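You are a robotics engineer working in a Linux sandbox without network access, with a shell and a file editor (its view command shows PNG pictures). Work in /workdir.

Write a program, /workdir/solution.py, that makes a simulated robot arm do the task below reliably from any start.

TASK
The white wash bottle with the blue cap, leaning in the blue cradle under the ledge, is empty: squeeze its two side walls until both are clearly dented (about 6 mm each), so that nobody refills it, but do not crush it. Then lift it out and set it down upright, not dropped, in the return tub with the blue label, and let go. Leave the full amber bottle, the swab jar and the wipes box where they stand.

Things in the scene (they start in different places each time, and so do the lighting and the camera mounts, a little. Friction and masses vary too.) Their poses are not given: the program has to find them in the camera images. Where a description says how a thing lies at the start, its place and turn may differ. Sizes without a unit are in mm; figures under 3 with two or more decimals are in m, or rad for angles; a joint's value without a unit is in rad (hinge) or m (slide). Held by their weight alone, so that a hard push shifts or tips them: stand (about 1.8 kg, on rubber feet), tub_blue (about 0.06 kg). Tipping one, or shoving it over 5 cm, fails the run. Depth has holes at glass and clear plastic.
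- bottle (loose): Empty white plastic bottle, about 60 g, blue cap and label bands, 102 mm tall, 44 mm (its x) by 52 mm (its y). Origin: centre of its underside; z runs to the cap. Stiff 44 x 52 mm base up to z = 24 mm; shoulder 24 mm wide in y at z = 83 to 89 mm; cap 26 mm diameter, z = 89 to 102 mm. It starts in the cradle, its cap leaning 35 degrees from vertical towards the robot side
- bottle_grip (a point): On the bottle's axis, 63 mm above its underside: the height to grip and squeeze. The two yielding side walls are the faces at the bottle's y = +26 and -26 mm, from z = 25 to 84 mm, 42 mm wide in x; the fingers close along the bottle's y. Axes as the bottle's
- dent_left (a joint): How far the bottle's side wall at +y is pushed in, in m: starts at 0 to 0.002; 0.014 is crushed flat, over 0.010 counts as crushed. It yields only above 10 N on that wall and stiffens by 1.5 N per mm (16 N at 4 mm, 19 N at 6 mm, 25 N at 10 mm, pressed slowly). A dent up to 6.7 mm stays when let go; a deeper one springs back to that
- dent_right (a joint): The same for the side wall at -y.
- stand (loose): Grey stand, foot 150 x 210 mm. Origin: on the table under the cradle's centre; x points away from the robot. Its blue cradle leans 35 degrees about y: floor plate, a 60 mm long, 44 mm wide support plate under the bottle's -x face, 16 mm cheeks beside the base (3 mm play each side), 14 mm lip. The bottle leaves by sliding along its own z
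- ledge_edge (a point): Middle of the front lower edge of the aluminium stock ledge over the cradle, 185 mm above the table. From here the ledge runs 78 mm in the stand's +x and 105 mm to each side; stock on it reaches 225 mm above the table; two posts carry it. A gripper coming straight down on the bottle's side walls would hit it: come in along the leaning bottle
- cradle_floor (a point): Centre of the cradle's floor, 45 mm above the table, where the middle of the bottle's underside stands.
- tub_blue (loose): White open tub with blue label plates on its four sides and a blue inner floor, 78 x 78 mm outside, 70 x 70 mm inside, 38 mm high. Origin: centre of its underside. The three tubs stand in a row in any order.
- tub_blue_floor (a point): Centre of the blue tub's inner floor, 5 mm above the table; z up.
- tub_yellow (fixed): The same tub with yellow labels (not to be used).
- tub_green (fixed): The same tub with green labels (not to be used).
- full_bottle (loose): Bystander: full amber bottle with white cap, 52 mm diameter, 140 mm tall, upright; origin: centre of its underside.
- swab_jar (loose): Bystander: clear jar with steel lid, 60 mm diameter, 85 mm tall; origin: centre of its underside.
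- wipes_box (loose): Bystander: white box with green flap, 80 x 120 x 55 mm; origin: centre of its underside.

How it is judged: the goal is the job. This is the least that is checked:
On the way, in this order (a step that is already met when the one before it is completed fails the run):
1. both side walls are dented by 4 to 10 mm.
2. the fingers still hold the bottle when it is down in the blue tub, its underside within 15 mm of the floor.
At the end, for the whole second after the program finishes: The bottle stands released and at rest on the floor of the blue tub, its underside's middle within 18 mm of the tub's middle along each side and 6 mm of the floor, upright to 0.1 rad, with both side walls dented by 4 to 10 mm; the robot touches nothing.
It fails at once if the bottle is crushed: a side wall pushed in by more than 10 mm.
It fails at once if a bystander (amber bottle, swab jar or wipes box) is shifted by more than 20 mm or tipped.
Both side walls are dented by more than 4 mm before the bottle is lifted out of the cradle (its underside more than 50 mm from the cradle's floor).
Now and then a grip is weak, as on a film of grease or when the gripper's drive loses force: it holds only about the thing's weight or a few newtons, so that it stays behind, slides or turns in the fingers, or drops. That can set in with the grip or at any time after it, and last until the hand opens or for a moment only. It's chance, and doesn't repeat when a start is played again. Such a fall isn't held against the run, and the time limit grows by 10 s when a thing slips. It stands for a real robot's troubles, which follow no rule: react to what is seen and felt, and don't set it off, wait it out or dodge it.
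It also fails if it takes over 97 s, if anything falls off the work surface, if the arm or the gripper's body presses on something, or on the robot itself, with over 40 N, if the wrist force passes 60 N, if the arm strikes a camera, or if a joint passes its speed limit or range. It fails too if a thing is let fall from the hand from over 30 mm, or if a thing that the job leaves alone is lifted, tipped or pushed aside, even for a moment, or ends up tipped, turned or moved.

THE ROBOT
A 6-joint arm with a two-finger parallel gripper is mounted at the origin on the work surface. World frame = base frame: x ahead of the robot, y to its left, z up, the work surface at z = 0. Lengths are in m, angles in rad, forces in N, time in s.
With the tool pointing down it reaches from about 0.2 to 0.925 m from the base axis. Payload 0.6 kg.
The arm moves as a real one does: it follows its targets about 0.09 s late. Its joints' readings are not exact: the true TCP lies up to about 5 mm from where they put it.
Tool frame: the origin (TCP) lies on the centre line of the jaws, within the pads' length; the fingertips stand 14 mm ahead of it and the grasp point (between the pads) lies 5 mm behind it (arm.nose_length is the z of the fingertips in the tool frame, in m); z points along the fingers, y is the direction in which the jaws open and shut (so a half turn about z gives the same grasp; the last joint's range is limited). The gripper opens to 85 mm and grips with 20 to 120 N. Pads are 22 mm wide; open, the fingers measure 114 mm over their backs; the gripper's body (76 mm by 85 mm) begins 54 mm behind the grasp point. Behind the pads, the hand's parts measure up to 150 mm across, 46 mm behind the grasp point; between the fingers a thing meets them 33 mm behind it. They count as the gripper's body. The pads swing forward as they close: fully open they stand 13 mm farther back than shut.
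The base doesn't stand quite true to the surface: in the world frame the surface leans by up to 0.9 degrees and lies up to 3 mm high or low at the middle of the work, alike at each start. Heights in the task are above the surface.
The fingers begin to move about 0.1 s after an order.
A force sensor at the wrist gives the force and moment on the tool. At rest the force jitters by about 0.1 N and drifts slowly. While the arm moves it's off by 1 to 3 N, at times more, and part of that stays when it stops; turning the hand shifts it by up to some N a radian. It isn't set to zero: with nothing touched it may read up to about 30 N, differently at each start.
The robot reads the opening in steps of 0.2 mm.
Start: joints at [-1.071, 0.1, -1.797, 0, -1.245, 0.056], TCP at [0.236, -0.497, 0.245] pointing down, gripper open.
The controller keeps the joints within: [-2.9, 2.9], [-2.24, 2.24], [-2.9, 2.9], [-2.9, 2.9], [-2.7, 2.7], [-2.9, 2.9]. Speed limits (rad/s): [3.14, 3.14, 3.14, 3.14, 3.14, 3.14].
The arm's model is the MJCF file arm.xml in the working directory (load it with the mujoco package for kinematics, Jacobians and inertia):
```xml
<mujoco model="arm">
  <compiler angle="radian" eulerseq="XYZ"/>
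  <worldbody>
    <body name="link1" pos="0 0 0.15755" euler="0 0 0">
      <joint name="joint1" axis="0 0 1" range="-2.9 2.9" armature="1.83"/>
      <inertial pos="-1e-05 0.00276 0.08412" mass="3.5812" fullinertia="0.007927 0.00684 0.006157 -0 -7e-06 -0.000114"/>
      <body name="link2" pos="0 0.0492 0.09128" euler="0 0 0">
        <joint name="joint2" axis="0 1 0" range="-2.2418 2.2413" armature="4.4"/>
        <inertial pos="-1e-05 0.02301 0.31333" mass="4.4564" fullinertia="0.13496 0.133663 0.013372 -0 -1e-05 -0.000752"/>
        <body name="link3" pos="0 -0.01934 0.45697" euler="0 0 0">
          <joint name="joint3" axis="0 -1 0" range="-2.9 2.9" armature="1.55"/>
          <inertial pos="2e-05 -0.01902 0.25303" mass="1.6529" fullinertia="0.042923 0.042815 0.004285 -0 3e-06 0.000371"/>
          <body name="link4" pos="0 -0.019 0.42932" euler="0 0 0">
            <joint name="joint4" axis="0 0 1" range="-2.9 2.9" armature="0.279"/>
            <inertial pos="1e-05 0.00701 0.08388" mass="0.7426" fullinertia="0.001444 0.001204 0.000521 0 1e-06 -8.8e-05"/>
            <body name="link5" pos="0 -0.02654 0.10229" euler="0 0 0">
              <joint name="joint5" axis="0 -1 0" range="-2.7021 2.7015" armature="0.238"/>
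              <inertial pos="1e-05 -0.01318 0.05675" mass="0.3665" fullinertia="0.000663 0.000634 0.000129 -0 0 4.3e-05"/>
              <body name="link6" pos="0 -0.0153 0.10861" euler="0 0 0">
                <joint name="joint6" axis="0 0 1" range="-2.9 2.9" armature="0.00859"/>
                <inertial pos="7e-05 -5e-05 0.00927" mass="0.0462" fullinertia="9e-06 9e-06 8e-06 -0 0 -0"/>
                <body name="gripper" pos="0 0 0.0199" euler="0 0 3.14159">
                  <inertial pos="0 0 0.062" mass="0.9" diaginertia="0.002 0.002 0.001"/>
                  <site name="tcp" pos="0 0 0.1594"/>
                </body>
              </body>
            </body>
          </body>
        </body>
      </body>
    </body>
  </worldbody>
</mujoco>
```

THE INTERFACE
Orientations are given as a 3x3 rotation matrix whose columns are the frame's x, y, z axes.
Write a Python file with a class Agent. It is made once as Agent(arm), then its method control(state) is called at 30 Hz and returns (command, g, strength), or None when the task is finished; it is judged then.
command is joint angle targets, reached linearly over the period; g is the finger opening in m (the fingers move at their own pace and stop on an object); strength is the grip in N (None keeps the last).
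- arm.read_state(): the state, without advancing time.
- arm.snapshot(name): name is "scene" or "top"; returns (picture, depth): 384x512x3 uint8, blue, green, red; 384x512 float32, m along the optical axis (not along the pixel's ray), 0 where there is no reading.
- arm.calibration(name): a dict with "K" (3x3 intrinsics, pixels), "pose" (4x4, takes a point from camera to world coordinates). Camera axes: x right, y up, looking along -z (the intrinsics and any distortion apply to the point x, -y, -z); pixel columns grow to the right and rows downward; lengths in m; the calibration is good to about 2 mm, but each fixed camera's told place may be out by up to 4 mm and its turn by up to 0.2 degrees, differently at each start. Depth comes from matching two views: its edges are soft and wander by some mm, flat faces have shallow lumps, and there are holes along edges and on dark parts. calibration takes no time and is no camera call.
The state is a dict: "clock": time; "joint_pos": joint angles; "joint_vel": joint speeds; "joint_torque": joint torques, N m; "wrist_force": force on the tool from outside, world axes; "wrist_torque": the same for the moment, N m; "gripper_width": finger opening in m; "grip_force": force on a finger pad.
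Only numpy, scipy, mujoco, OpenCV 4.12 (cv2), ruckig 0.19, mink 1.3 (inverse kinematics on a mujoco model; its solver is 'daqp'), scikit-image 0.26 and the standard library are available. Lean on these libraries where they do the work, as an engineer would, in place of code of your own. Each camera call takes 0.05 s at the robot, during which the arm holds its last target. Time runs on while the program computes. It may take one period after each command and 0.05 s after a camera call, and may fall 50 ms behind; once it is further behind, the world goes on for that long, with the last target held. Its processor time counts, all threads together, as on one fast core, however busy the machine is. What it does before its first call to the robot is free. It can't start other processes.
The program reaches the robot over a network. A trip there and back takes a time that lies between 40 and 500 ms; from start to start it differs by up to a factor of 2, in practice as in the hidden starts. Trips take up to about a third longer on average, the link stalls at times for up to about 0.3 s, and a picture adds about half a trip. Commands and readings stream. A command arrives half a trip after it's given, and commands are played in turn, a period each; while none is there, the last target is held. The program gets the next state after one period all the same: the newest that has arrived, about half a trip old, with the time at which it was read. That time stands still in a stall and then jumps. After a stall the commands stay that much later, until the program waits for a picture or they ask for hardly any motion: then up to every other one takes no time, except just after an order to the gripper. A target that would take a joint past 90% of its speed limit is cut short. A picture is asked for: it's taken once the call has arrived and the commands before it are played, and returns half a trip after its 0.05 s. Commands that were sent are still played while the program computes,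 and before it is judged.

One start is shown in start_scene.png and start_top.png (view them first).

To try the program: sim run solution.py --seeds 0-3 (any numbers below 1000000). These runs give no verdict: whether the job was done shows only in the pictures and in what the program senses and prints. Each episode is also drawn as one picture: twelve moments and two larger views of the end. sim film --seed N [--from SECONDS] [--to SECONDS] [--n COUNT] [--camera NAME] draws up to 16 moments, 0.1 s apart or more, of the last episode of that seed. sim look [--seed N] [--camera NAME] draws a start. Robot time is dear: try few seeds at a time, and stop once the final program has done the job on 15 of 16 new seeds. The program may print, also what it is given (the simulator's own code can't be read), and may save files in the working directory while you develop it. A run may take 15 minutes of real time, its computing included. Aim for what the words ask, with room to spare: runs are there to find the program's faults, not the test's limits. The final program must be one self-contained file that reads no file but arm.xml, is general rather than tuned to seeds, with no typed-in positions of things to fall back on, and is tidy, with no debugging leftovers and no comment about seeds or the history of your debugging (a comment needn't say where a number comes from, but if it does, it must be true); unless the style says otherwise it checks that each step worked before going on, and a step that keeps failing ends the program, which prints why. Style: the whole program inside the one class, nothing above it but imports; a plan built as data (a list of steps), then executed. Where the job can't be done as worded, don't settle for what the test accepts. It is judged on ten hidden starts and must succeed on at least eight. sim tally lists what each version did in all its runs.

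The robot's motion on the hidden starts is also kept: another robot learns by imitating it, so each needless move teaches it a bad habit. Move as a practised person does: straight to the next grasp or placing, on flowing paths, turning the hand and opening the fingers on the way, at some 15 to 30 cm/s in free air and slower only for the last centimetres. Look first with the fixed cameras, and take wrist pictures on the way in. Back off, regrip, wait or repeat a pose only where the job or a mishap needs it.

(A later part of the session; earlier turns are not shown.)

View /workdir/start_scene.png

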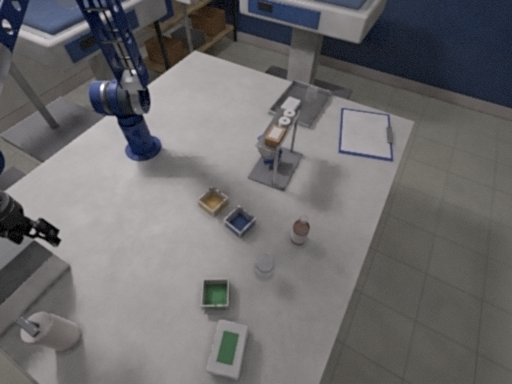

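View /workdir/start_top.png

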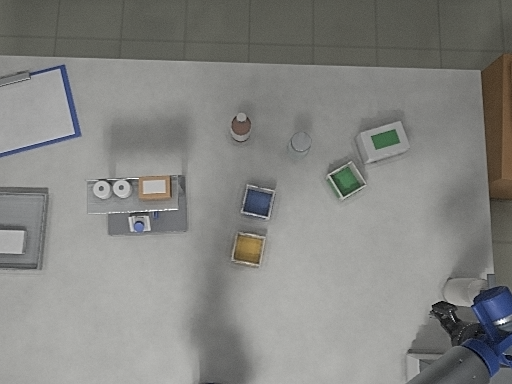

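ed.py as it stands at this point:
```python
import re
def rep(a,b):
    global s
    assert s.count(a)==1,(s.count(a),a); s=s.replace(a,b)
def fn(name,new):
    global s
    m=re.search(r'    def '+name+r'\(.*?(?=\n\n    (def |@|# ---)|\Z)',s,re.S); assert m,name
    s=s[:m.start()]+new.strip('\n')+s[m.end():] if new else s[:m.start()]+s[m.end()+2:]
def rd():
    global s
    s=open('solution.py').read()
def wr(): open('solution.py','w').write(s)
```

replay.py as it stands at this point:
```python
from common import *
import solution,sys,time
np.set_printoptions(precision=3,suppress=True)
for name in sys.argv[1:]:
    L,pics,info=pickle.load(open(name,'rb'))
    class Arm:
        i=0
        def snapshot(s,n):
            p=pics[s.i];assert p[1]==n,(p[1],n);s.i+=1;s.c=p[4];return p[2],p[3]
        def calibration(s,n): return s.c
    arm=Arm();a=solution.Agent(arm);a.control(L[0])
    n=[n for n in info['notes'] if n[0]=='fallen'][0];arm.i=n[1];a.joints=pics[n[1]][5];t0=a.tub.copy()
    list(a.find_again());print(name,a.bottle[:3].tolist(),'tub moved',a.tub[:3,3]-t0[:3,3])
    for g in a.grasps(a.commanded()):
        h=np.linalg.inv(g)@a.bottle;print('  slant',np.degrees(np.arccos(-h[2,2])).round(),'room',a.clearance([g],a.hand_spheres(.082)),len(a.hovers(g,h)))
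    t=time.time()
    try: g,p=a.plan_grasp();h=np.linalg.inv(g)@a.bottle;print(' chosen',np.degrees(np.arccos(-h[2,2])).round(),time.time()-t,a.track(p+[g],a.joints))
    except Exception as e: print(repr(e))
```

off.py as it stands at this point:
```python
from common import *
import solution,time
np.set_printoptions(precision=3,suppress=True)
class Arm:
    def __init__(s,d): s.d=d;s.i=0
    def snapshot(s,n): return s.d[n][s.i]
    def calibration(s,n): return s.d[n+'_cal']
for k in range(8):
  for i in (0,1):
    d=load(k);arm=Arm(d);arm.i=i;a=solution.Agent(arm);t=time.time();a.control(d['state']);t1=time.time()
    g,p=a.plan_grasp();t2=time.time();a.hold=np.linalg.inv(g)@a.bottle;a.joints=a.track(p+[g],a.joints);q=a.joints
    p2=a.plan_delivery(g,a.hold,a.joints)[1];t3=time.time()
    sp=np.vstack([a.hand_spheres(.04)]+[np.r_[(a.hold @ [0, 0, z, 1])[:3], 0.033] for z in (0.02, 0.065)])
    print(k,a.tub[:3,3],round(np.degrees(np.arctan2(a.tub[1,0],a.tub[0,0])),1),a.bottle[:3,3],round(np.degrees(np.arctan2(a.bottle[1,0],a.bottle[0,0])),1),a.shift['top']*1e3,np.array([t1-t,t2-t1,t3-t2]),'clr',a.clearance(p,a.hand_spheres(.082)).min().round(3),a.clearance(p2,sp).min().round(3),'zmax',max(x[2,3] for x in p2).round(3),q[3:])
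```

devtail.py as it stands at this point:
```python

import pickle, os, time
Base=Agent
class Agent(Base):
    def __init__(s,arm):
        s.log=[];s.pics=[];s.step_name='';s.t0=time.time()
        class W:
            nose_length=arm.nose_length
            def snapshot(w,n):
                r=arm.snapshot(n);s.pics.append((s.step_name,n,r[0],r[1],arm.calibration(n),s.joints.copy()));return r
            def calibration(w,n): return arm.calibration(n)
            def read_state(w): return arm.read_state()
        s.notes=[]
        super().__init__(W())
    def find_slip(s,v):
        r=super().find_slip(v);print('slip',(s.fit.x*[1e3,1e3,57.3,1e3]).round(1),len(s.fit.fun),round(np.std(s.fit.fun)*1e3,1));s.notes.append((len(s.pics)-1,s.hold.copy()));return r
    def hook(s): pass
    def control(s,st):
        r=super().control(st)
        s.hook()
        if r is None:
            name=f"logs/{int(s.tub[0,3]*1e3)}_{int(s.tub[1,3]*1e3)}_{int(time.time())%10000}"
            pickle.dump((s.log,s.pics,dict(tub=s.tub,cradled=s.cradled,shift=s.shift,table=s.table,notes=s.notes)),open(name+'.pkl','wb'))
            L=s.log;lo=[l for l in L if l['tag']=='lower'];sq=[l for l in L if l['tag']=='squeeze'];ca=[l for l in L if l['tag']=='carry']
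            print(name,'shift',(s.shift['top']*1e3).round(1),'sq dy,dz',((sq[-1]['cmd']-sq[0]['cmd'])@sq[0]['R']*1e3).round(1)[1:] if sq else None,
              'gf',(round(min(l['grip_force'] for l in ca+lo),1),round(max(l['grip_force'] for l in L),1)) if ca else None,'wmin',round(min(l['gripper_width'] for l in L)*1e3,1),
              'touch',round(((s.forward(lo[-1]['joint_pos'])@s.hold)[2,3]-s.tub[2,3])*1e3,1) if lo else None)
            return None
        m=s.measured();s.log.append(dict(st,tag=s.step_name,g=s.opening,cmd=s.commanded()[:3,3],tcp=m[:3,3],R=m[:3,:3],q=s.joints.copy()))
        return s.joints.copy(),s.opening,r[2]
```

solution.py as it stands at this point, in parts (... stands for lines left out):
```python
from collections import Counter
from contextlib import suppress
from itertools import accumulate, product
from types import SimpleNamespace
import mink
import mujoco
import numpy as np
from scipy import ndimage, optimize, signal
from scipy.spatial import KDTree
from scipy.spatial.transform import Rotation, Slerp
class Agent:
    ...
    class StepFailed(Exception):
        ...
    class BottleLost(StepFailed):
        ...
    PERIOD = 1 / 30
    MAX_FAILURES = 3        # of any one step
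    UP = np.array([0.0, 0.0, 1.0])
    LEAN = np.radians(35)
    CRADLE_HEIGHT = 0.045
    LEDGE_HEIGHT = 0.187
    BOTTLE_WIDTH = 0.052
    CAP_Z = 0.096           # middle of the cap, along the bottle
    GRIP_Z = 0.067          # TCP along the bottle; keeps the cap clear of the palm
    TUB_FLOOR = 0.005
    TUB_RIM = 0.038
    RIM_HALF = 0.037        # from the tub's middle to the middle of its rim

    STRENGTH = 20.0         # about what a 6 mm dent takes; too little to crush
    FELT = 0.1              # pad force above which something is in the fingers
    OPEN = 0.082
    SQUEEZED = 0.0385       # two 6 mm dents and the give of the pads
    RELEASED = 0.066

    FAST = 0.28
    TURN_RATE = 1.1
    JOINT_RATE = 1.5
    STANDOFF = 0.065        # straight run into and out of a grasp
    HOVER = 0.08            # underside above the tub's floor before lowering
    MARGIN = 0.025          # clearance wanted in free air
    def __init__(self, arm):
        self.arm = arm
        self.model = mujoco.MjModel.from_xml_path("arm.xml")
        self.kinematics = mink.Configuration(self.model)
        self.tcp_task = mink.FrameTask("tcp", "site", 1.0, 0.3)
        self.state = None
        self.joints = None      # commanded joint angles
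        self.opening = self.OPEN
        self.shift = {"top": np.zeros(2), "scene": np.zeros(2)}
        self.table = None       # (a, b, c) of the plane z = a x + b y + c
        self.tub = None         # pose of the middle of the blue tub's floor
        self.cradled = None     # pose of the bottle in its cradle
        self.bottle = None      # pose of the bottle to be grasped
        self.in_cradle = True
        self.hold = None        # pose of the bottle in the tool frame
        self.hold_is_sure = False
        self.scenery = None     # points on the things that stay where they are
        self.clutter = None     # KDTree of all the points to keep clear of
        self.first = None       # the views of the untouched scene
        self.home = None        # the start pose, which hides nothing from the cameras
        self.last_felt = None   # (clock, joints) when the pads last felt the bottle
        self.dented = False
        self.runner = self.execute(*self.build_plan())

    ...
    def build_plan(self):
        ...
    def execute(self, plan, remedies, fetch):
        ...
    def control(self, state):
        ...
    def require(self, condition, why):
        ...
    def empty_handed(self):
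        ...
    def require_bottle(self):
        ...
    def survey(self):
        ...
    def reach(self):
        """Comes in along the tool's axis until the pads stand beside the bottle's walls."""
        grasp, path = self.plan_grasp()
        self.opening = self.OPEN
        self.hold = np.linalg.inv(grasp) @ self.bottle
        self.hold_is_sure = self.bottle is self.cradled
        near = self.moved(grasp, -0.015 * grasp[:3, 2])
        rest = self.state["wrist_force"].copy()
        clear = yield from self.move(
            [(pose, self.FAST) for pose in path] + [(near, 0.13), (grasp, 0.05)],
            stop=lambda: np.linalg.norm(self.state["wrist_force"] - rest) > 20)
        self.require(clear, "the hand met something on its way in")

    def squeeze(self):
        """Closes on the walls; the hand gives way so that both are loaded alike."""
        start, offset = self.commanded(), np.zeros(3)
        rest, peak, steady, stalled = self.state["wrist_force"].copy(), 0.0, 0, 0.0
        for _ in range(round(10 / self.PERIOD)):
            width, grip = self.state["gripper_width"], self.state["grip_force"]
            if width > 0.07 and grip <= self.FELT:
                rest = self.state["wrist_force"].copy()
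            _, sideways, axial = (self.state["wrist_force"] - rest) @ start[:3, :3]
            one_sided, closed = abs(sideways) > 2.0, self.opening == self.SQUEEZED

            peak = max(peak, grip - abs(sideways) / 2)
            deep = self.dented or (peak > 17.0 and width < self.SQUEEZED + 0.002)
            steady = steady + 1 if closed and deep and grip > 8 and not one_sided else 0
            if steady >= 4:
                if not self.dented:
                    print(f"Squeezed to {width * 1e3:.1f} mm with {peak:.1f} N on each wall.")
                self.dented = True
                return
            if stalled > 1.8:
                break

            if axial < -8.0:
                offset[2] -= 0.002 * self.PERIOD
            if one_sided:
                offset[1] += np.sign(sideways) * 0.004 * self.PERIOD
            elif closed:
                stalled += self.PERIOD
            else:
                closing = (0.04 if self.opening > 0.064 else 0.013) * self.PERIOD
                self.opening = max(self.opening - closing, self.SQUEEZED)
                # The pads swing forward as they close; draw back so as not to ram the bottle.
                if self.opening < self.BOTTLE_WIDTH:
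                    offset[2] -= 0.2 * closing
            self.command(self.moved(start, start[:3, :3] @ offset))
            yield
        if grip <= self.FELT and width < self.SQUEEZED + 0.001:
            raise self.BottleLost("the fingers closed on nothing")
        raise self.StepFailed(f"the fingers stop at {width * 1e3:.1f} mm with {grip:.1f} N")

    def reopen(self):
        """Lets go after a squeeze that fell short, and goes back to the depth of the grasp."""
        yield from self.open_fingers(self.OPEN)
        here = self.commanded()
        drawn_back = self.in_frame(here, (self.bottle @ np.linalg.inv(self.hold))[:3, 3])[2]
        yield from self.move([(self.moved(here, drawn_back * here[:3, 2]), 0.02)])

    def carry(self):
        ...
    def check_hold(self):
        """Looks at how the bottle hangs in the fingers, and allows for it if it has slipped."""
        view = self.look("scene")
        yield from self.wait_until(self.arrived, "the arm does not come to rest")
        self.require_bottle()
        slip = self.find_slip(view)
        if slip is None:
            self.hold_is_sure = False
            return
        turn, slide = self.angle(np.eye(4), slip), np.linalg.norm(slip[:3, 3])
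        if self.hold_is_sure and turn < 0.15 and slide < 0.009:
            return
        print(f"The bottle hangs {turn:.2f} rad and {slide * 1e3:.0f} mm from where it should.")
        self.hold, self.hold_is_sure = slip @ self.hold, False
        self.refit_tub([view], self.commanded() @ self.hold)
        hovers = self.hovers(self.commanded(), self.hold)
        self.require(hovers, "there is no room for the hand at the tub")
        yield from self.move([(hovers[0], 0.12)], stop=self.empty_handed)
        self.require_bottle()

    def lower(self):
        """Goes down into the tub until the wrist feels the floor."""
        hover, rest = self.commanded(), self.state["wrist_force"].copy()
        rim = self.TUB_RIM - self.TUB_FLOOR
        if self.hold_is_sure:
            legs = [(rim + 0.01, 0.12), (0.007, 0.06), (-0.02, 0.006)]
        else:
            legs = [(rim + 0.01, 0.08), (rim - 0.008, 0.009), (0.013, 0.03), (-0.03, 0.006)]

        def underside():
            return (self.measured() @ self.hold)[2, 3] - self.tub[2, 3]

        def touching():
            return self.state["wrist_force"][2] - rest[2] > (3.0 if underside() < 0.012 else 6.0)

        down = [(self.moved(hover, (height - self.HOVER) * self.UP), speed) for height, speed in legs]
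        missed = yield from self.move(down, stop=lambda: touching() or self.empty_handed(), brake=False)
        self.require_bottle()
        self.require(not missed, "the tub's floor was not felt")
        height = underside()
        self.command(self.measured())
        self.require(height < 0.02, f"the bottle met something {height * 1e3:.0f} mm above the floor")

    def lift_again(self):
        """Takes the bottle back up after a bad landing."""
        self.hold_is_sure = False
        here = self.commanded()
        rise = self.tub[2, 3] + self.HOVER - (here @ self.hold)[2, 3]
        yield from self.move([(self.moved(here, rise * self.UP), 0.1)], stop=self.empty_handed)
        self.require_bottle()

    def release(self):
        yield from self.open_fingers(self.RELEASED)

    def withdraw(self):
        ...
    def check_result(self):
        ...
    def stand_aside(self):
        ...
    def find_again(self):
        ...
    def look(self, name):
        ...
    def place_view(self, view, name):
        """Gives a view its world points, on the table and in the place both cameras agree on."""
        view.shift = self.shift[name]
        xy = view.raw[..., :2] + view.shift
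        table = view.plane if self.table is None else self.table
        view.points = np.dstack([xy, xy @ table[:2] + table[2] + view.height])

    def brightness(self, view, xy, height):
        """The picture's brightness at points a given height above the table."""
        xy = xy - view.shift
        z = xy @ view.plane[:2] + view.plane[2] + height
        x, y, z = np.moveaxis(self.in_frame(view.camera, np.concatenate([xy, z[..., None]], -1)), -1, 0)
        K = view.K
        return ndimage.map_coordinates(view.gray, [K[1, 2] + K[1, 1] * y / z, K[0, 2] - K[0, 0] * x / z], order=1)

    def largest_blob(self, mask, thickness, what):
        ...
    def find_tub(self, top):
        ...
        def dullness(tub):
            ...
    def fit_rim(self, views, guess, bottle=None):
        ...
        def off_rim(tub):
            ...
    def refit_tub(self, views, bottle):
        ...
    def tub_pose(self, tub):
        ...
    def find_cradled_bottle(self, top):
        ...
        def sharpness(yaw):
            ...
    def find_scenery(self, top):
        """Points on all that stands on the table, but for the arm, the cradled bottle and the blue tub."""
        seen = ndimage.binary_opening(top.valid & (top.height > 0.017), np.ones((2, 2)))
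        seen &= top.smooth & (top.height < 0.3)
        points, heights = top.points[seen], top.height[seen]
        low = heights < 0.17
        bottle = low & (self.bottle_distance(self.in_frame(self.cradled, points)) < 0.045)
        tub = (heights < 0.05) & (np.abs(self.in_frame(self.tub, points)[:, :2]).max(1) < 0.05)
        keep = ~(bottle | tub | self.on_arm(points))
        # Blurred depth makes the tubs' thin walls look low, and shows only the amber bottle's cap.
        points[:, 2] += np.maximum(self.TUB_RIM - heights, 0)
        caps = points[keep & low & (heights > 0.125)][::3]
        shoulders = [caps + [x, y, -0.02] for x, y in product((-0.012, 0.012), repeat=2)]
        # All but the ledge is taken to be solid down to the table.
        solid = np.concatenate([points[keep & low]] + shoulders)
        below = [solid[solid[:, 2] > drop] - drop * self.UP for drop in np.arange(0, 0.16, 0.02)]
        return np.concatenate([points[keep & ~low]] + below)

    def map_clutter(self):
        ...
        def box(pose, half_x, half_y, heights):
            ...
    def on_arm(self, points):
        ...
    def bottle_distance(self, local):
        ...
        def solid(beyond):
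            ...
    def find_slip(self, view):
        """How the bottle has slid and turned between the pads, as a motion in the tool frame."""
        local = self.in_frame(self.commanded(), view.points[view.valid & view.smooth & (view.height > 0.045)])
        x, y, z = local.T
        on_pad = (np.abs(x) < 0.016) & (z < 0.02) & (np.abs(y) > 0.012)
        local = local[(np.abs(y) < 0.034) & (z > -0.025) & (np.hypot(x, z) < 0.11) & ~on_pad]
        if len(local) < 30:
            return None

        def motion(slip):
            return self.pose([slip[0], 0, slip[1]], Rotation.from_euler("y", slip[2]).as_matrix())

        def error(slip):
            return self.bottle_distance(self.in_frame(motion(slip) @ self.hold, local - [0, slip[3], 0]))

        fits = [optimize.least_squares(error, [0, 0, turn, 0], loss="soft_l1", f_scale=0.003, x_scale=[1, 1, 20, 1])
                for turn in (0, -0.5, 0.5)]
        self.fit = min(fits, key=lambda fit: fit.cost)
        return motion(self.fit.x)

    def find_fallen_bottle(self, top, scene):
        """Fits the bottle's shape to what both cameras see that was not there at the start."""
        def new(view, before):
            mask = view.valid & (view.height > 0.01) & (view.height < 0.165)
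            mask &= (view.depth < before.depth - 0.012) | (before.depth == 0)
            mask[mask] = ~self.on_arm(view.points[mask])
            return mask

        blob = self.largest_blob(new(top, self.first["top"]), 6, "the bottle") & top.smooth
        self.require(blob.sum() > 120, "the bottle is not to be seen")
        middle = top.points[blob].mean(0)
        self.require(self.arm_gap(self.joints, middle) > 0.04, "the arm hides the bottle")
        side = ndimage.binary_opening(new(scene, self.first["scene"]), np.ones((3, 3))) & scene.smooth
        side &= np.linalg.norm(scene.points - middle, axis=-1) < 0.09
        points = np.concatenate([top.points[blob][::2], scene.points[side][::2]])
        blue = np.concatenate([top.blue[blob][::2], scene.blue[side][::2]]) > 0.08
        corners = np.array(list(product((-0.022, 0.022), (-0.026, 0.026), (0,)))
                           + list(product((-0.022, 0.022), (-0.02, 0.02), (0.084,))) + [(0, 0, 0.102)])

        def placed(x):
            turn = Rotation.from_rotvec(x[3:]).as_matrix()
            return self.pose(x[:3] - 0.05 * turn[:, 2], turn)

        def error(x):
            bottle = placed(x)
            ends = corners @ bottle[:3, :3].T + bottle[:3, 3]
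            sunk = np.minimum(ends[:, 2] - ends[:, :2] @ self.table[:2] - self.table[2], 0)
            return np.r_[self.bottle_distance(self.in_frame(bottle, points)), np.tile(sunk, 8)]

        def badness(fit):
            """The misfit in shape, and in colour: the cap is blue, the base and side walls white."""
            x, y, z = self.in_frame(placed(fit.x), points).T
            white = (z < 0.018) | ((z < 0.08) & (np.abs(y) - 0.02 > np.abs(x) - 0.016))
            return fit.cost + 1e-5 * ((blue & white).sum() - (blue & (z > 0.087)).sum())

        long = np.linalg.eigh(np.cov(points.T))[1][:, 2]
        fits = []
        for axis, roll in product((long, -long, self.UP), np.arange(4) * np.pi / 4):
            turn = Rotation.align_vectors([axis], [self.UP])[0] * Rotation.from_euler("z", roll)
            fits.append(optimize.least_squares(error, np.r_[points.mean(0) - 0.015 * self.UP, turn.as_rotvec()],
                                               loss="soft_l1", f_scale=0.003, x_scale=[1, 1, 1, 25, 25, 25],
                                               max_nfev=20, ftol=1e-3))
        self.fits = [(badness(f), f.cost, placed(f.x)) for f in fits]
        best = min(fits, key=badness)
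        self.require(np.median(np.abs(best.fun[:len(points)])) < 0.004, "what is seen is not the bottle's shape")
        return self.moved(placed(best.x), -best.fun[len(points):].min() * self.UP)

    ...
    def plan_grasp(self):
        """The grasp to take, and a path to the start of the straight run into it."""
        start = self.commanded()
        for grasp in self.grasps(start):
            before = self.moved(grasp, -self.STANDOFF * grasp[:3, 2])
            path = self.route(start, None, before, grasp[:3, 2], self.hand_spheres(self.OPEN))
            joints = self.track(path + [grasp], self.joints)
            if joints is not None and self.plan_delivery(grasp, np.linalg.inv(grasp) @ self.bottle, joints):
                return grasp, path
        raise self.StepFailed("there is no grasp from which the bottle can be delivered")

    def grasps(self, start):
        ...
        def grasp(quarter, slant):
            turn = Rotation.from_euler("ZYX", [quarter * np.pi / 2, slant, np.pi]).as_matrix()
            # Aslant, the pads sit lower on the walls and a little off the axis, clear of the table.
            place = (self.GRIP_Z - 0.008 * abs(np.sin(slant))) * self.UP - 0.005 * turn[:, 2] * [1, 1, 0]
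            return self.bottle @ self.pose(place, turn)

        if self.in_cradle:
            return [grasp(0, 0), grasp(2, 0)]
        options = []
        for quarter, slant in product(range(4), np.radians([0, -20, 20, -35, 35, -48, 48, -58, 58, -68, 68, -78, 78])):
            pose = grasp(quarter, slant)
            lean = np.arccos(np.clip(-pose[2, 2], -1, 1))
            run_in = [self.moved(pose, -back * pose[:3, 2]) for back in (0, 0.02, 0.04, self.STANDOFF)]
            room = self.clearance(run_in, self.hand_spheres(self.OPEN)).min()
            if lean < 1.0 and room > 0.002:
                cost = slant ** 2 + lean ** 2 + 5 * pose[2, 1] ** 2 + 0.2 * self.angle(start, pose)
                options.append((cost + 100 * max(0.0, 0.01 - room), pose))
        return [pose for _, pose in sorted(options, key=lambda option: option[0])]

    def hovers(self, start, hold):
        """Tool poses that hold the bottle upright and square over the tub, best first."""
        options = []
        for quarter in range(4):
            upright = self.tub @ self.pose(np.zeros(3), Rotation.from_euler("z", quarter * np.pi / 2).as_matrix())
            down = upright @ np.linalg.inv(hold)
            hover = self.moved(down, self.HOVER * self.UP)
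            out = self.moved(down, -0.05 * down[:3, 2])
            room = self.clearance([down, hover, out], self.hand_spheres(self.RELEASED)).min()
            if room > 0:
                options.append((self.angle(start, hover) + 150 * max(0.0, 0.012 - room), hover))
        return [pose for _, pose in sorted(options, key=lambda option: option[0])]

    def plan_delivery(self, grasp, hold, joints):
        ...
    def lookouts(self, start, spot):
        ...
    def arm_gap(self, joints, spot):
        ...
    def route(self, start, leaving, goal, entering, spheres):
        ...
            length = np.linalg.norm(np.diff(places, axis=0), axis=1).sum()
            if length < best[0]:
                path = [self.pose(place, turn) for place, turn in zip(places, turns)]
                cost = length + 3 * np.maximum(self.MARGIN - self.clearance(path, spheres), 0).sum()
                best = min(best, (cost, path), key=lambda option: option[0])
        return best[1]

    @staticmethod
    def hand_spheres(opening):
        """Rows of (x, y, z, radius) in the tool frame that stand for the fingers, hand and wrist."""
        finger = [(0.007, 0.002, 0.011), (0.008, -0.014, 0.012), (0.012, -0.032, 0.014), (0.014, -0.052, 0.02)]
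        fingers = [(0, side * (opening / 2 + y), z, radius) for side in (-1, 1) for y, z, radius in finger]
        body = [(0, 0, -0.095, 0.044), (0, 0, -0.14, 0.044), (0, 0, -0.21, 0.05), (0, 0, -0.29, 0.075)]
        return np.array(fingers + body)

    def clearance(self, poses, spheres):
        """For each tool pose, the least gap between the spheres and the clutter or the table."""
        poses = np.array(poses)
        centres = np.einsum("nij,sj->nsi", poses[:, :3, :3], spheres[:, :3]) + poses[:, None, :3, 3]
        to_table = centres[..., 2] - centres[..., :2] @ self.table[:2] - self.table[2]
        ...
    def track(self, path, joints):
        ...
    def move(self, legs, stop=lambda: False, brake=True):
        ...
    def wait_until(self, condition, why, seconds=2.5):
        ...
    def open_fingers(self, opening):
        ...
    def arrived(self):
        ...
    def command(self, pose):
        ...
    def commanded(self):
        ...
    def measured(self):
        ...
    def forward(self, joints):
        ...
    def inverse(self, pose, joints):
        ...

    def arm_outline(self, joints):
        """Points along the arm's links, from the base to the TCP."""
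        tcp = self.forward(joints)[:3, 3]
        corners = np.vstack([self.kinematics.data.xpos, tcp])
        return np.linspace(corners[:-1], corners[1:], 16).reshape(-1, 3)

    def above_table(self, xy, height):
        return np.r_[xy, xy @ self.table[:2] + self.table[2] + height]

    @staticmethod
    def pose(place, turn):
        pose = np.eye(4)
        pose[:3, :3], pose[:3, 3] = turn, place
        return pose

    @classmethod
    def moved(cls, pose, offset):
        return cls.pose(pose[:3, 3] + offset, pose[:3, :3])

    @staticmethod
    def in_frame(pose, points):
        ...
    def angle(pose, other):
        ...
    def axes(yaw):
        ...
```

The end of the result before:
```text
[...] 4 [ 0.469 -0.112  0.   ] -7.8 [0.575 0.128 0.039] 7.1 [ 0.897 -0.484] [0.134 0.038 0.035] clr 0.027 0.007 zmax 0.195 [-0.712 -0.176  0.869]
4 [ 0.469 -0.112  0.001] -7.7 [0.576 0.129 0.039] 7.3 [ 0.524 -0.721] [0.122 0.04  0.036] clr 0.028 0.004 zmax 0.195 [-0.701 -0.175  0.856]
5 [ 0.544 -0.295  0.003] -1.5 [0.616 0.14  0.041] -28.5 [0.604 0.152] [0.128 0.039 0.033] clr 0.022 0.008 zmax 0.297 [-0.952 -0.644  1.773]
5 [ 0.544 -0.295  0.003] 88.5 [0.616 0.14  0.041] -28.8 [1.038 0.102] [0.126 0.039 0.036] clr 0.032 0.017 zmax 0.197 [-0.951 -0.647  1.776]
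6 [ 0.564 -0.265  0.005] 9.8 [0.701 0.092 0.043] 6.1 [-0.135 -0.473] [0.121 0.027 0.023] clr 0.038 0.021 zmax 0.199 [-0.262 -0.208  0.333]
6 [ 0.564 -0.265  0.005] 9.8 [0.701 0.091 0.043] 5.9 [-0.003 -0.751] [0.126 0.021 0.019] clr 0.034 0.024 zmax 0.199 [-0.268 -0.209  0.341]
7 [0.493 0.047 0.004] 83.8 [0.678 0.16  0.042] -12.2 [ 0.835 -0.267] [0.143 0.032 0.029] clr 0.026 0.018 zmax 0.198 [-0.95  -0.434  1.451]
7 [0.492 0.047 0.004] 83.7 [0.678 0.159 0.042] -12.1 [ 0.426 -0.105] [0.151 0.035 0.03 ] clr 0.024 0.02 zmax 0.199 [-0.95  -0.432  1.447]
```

```bash
cd /workdir; cat > e3.py <<'E'
from ed import *
rd()
rep('''        seen &= top.smooth & (top.height < 0.3)
''','''        high = top.valid & (top.height > 0.17)
        fringe = ndimage.binary_dilation(high, iterations=6) & ~high    # depth smeared off the ledge
        seen &= top.smooth & ~fringe & (top.height < 0.3)
''')
rep('''        self.opening = self.OPEN
        self.hold =''','''        self.opening = self.wide_enough()
        self.hold =''')
rep("self.open_fingers(self.OPEN)","self.open_fingers(self.wide_enough())")
rep("grasp[:3, 2], self.hand_spheres(self.OPEN))","grasp[:3, 2], self.hand_spheres(self.wide_enough()))")
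rep("run_in, self.hand_spheres(self.OPEN))","run_in, self.hand_spheres(self.wide_enough()))")
rep('''    def hovers(self''','''    def wide_enough(self):
        """The opening to come in with: a dented bottle needs less, which helps in tight places."""
        return self.AJAR if self.dented else self.OPEN

    def hovers(self''')
import ed
ed.s=ed.s.replace('self.RELEASED','self.AJAR')
rep("    RELEASED = 0.066\n","")
rep("    OPEN = 0.082\n","    OPEN = 0.082\n    AJAR = 0.068            # clear of the dented bottle\n")
rep("if width > 0.07 and","if width > self.wide_enough() - 0.012 and")
rep('''        self.bottle = None      # pose of the bottle to be grasped
        self.in_cradle = True
''','''        self.bottle = None      # pose of the bottle to be grasped
        self.in_cradle = True
''')
wr()
E
python e3.py; python replay.py logs/603_3_*; python off.py | cut -c1-200|awk '{print $1,$(NF-8),$(NF-7),$(NF-6),$(NF-5),$(NF-4),$(NF-3)}'
(cat solution.py devtail.py truth.py) > dev.py; sim run dev.py --seeds 20-27 | grep -v drawn
```

```text
logs/603_3_4257.pkl [[-0.878106611136613, 0.026997894911052644, 0.4777027246610019, 0.4207811802968196], [0.47751331741943337, 0.11239043987507788, 0.8714065760090259, 0.12216129001760528], [-0.0301630761902813, 0.9932972881746223, -0.1115826426451759, 0.026611006542409197]] tub moved [0. 0. 0.]
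StepFailed('there is no grasp from which the bottle can be delivered')
0 clr 0.046 0.025 zmax 0.197 [
0 clr 0.044 0.024 zmax 0.196 [
1 0.029] clr 0.045 0.019 zmax 0.198
1 0.022] clr 0.048 0.022 zmax 0.198
2 ] clr 0.044 0.02 zmax 0.199
2 0.019] clr 0.042 0.02 zmax 0.199
3 clr 0.04 0.025 zmax 0.199 [-0.986
3 clr 0.042 0.021 zmax 0.199 [-0.986
4 0.016] clr 0.043 0.026 zmax 0.195
4 0.016] clr 0.043 0.023 zmax 0.195
5 0.031] clr 0.037 0.018 zmax 0.197
5 ] clr 0.04 0.017 zmax 0.197
6 0.014] clr 0.042 0.027 zmax 0.199
6 0.017] clr 0.043 0.024 zmax 0.199
7 0.026] clr 0.04 0.018 zmax 0.198
7 0.016] clr 0.04 0.024 zmax 0.199
seed 20: ran (20.58 s, 0.17 s of it while the program computed)
  peaks (forces smoothed over 0.04 s; joint_speed as a share of its limit): {'wrist_N': 12.8, 'joint_speed': 0.43}
  printed:
    Squeezed to 39.0 mm with 19.0 N on each wall.
    slip [-1.2  0.5 -0.1 -0.2] 261 1.0
    Done: the dented bottle stands in the blue tub.
    TRUTH cap-tub in tool xy [1.1 1.9] cap h 100.2 88
    logs/464_-383_4434 shift [1.1 0.6] sq dy,dz [ 0.  -2.8] gf (18.6, 19.1) wmin 38.8 touch -2.5
seed 21: ran (21.04 s, 0.17 s of it while the program computed)
  peaks (forces smoothed over 0.04 s; joint_speed as a share of its limit): {'wrist_N': 12.36, 'joint_speed': 0.4}
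  printed:
    Squeezed to 39.0 mm with 18.6 N on each wall.
    slip [-2.   2.5 -2.  -2.6] 248 2.8
    Done: the dented bottle stands in the blue tub.
    TRUTH cap-tub in tool xy [-1.8 -2.1] cap h 98.8 99
    logs/496_-375_4435 shift [-1.2 -2.5] sq dy,dz [ 0.  -2.8] gf (18.2, 19.0) wmin 38.8 touch -0.6
seed 22: ran (19.82 s, 0.16 s of it while the program computed)
  peaks (forces smoothed over 0.04 s; joint_speed as a share of its limit): {'wrist_N': 11.03, 'joint_speed': 0.3}
  printed:
    Squeezed to 39.0 mm with 18.7 N on each wall.
    slip [-4.4  7.4 -1.8 -0.5] 219 1.4
    Done: the dented bottle stands in the blue tub.
    TRUTH cap-tub in tool xy [-3.6 -2.4] cap h 98.4 118
    logs/482_-400_4434 shift [-0.2  1.5] sq dy,dz [-0.  -2.8] gf (18.5, 18.8) wmin 38.8 touch 4.1
seed 23: ran (20.42 s, 0.22 s of it while the program computed)
  peaks (forces smoothed over 0.04 s; joint_speed as a share of its limit): {'wrist_N': 16.41, 'joint_speed': 0.46}
  printed:
    Squeezed to 39.0 mm with 18.9 N on each wall.
    slip [-5.  -0.2  0.1 -0.9] 198 1.6
    Done: the dented bottle stands in the blue tub.
    TRUTH cap-tub in tool xy [-2.7  1.2] cap h 101.6 130
    logs/454_-252_4434 shift [ 0.7 -0.3] sq dy,dz [-0.  -2.8] gf (18.8, 19.0) wmin 38.8 touch -2.5
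seed 24: ran (20.46 s, 0.09 s of it while the program computed)
  peaks (forces smoothed over 0.04 s; joint_speed as a share of its limit): {'wrist_N': 19.93, 'joint_speed': 0.37}
  printed:
    Squeezed to 39.1 mm with 18.8 N on each wall.
    slip [-1.   3.5 -0.4 -5. ] 204 1.5
    Done: the dented bottle stands in the blue tub.
    TRUTH cap-tub in tool xy [ 1.3 -4.2] cap h 99.5 109
    logs/463_-106_4449 shift [ 1.1 -0.6] sq dy,dz [ 0.7 -2.8] gf (18.6, 18.8) wmin 38.8 touch 1.0
seed 25: ran (18.47 s, 0.22 s of it while the program computed)
  peaks (forces smoothed over 0.04 s; joint_speed as a share of its limit): {'wrist_N': 14.05, 'joint_speed': 0.45}
  printed:
    Squeezed to 39.1 mm with 18.8 N on each wall.
    slip [ 0.5  3.7  0.3 -2.5] 118 1.8
    Done: the dented bottle stands in the blue tub.
    TRUTH cap-tub in tool xy [3.2 3.2] cap h 100.4 104
    logs/510_25_4448 shift [ 1.6 -3.9] sq dy,dz [-0.  -2.8] gf (18.8, 19.0) wmin 38.8 touch 1.7
seed 26: ran (18.18 s, 0.17 s of it while the program computed)
  peaks (forces smoothed over 0.04 s; joint_speed as a share of its limit): {'wrist_N': 9.2, 'joint_speed': 0.46}
  printed:
    Squeezed to 39.0 mm with 18.6 N on each wall.
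    slip [-0.9  4.7 -0.5 -1.7] 229 2.6
    Done: the dented bottle stands in the blue tub.
    TRUTH cap-tub in tool xy [ 2.1 -2.1] cap h 100.1 100
    logs/568_-358_4448 shift [3.2 1.1] sq dy,dz [-0.  -2.8] gf (18.4, 19.0) wmin 38.8 touch 2.5
seed 27: ran (19.95 s, 0.17 s of it while the program computed)
  peaks (forces smoothed over 0.04 s; joint_speed as a share of its limit): {'wrist_N': 9.28, 'joint_speed': 0.38}
  printed:
    Squeezed to 39.1 mm with 19.0 N on each wall.
    slip [ 0.7  1.  -0.9  1.6] 215 1.2
    Done: the dented bottle stands in the blue tub.
    TRUTH cap-tub in tool xy [ 2.5 -1.5] cap h 99.4 118
    logs/552_-409_4449 shift [-0.2  3.2] sq dy,dz [-0.  -2.8] gf (18.9, 19.0) wmin 38.8 touch -1.0
8 run
```

```bash
cd /workdir; cat > e4.py <<'E'
from ed import *
rd()
rep('''    def brightness(self''','''    @staticmethod
    def bottle_surface(view, mask):
        """The masked points, brought 3 mm nearer: blurred depth shrinks a thing as small as the bottle."""
        rays = view.points[mask] - view.camera[:3, 3]
        return view.points[mask] - 0.003 * rays / np.linalg.norm(rays, axis=1, keepdims=True)

    def brightness(self''')
rep("local = self.in_frame(self.commanded(), view.points[view.valid & view.smooth & (view.height > 0.045)])",
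    "seen = self.bottle_surface(view, view.valid & view.smooth & (view.height > 0.045))\n        local = self.in_frame(self.commanded(), seen)")
rep("np.concatenate([top.points[blob][::2], scene.points[side][::2]])","np.concatenate([self.bottle_surface(top, blob)[::2], self.bottle_surface(scene, side)[::2]])")
rep('''slide < 0.009:
            return''','''slide < 0.009:
            self.hold = self.moved(self.hold, [0, 0, slip[2, 3]])
            return''')
rep("(0.007, 0.06), (-0.02, 0.006)]","(0.005, 0.06), (-0.02, 0.006)]")
rep("(0.013, 0.03), (-0.03, 0.006)]","(0.01, 0.04), (-0.03, 0.006)]")
rep('''        def underside():
            return (self.measured() @ self.hold)[2, 3] - self.tub[2, 3]

''','')
rep("(3.0 if underside() < 0.012 else 6.0)","(3.0 if self.underside(self.measured()) < 0.012 else 6.0)")
rep("(height - self.HOVER) * self.UP), speed)","(height - self.underside(hover)) * self.UP), speed)")
rep("height = underside()","height = self.underside(self.measured())")
rep('''        rise = self.tub[2, 3] + self.HOVER - (here @ self.hold)[2, 3]
''','''        rise = self.HOVER - self.underside(here)
''')
rep('''    def above_table(self''','''    def underside(self, tool):
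        """The held bottle's height above the tub's floor for a tool pose."""
        return (tool @ self.hold)[2, 3] - self.tub[2, 3]

    def above_table(self''')
wr()
E
python e4.py
cat > f_multi.py <<'E'
    def hook(s):
        if s.step_name!=getattr(s,'prev',''): s.n=0;s.prev=s.step_name
        s.n+=1
        if hasattr(s,'did'): return
        if MODE=='stay' and s.step_name=='carry':
            s.opening=.056 if s.n<26 else s.SQUEEZED
            if s.n==26: s.did=1
        if MODE=='late' and s.step_name==STEP:
            if s.n==WHEN: s.opening=.056
            if s.n==WHEN+8: s.opening=s.SQUEEZED;s.did=1
    def control(s,st):
        r=s.control0(st)
        if r and MODE=='side' and s.step_name=='reopen': s.did=1
        if r and MODE=='side' and s.step_name=='squeeze' and not hasattr(s,'did'): return r[0],max(r[1],.049),r[2]
        return r
    def reach(s):
        if MODE=='turn' and not s.dented:
            true=s.bottle;G=s.pose([0,0,.067],np.eye(3))
            s.cradled=s.bottle=true@G@s.pose([0,0,.008],Rotation.from_euler('y',-.35).as_matrix())@np.linalg.inv(G)
            s.true=true
        if MODE=='side' and not s.dented: s.cradled=s.bottle=s.bottle@s.pose([0,.009,0],np.eye(3))
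        yield from super().reach()
    def plan_delivery(s,g,h,j):
        r=super().plan_delivery(g,h,j)
        if MODE=='turn' and r:
            w=s.true[:3,2];out=s.moved(g,s.STANDOFF*w);return w,s.route(out,w,r[1][-1],-s.UP,s.hand_spheres(.04))
        return r
E
sed -n '/def find_fallen/,$p' f_drop.py >> f_multi.py
mk(){ (cat solution.py; sed 's/def control(s,st)/def control0(s,st)/' devtail.py; cat truth.py f_multi.py; echo "$2") > $1; }
mk d1.py "MODE='stay'"; mk d2.py "MODE='turn'"; mk d3.py "MODE='side'"; mk d4.py "MODE='late';STEP='lower';WHEN=10"; mk d5.py "MODE='late';STEP='carry';WHEN=55"
i=30; for f in d1 d2 d3 d4 d5; do echo == $f; sim run $f.py --seeds $i; i=$((i+1)); done
```

```text
== d1
seed 30: ran (25.15 s, 0.11 s of it while the program computed)
  peaks (forces smoothed over 0.04 s; joint_speed as a share of its limit): {'wrist_N': 12.12, 'joint_speed': 0.45}
  printed:
    Squeezed to 39.1 mm with 19.0 N on each wall.
    8.6 s: carry failed: the bottle slipped out of the fingers.
    slip [ 1.   1.5  3.4 -1.2] 131 3.6
    Done: the dented bottle stands in the blue tub.
    TRUTH cap-tub in tool xy [5.3 1.3] cap h 101.7 112
    logs/637_-128_4493 shift [3. 1.] sq dy,dz [-0.  -2.8] gf (0.0, 19.0) wmin 38.5 touch 0.4
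seed 30 drawn, picture: /workdir/pics/film_25_30.png
1 run
== d2
seed 31: ran (22.93 s, 0.1 s of it while the program computed)
  peaks (forces smoothed over 0.04 s; joint_speed as a share of its limit): {'wrist_N': 10.87, 'joint_speed': 0.47}
  printed:
    Squeezed to 39.1 mm with 18.6 N on each wall.
    slip [ -1.6   8.2 -20.7   1.4] 60 1.4
    The bottle hangs 0.36 rad and 8 mm from where it should.
    Done: the dented bottle stands in the blue tub.
    TRUTH cap-tub in tool xy [-0.4  0.7] cap h 98.9 124
    logs/648_-171_4510 shift [-1.3 -2.2] sq dy,dz [-0.  -2.8] gf (18.3, 18.7) wmin 38.8 touch -1.9
seed 31 drawn, picture: /workdir/pics/film_26_31.png
1 run
== d3
seed 32: ran (26.55 s, 0.1 s of it while the program computed)
  peaks (forces smoothed over 0.04 s; joint_speed as a share of its limit): {'wrist_N': 20.06, 'joint_speed': 0.45}
  printed:
    11.2 s: squeeze failed: the fingers stop at 49.0 mm with 1.1 N.
    Squeezed to 39.1 mm with 18.4 N on each wall.
    slip [ 0.2  0.2  3.7 -2.2] 151 1.4
    Done: the dented bottle stands in the blue tub.
    TRUTH cap-tub in tool xy [1.1 0.5] cap h 97.8 106
    logs/485_52_4527 shift [-1.3 -4.2] sq dy,dz [ 5.9 -2.8] gf (18.4, 18.8) wmin 38.8 touch -0.4
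seed 32 drawn, picture: /workdir/pics/film_27_32.png
1 run
== d4
seed 33: stopped at 13.47 s: the force at the wrist passed 60 N (13.47 s, 0.11 s of it while the program computed)
  peaks (forces smoothed over 0.04 s; joint_speed as a share of its limit): {'wrist_N': 60.17, 'joint_speed': 0.37}
  printed:
    Squeezed to 39.0 mm with 19.1 N on each wall.
    slip [-4.1 -1.5 -0.1  1.1] 118 1.1
    13.0 s: lower failed: the bottle slipped out of the fingers.
seed 33 drawn, picture: /workdir/pics/film_28_33.png
1 run
== d5
seed 34: ran (33.36 s, 0.39 s of it while the program computed)
  peaks (forces smoothed over 0.04 s; joint_speed as a share of its limit): {'wrist_N': 9.18, 'joint_speed': 0.47}
  printed:
    Squeezed to 39.0 mm with 18.8 N on each wall.
    10.8 s: check_hold failed: the bottle slipped out of the fingers.
    fits [(np.float64(6.8), np.float64(9.1), [-0.06, 0.99, -0.12]), (np.float64(6.8), np.float64(9.1), [-0.06, 0.99, -0.12]), (np.float64(11.9), np.float64(13.5), [-0.98, -0.04, -0.2]), (np.float64(12.0), np.float64(13.6), [-0.97, -0.14, -0.19]), (np.float64(20.4), np.float64(17.4), [0.98, 0.01, 0.2])]
    fallen [[-0.241, 0.101, 0.965, 0.433], [0.968, 0.091, 0.232, -0.013], [-0.065, 0.991, -0.12, 0.032]]
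    slip [ 3.9 -0.6 -0.4  2.3] 211 1.4
    The bottle hangs 0.01 rad and 4 mm from where it should.
    Done: the dented bottle stands in the blue tub.
    TRUTH cap-tub in tool xy [-1.4  0.9] cap h 98.7 122
    logs/471_-94_4560 shift [-0.3  0.1] sq dy,dz [247.6  10.2] gf (0.0, 20.4) wmin 38.5 touch 2.7
seed 34 drawn, picture: /workdir/pics/film_29_34.png
1 run
```

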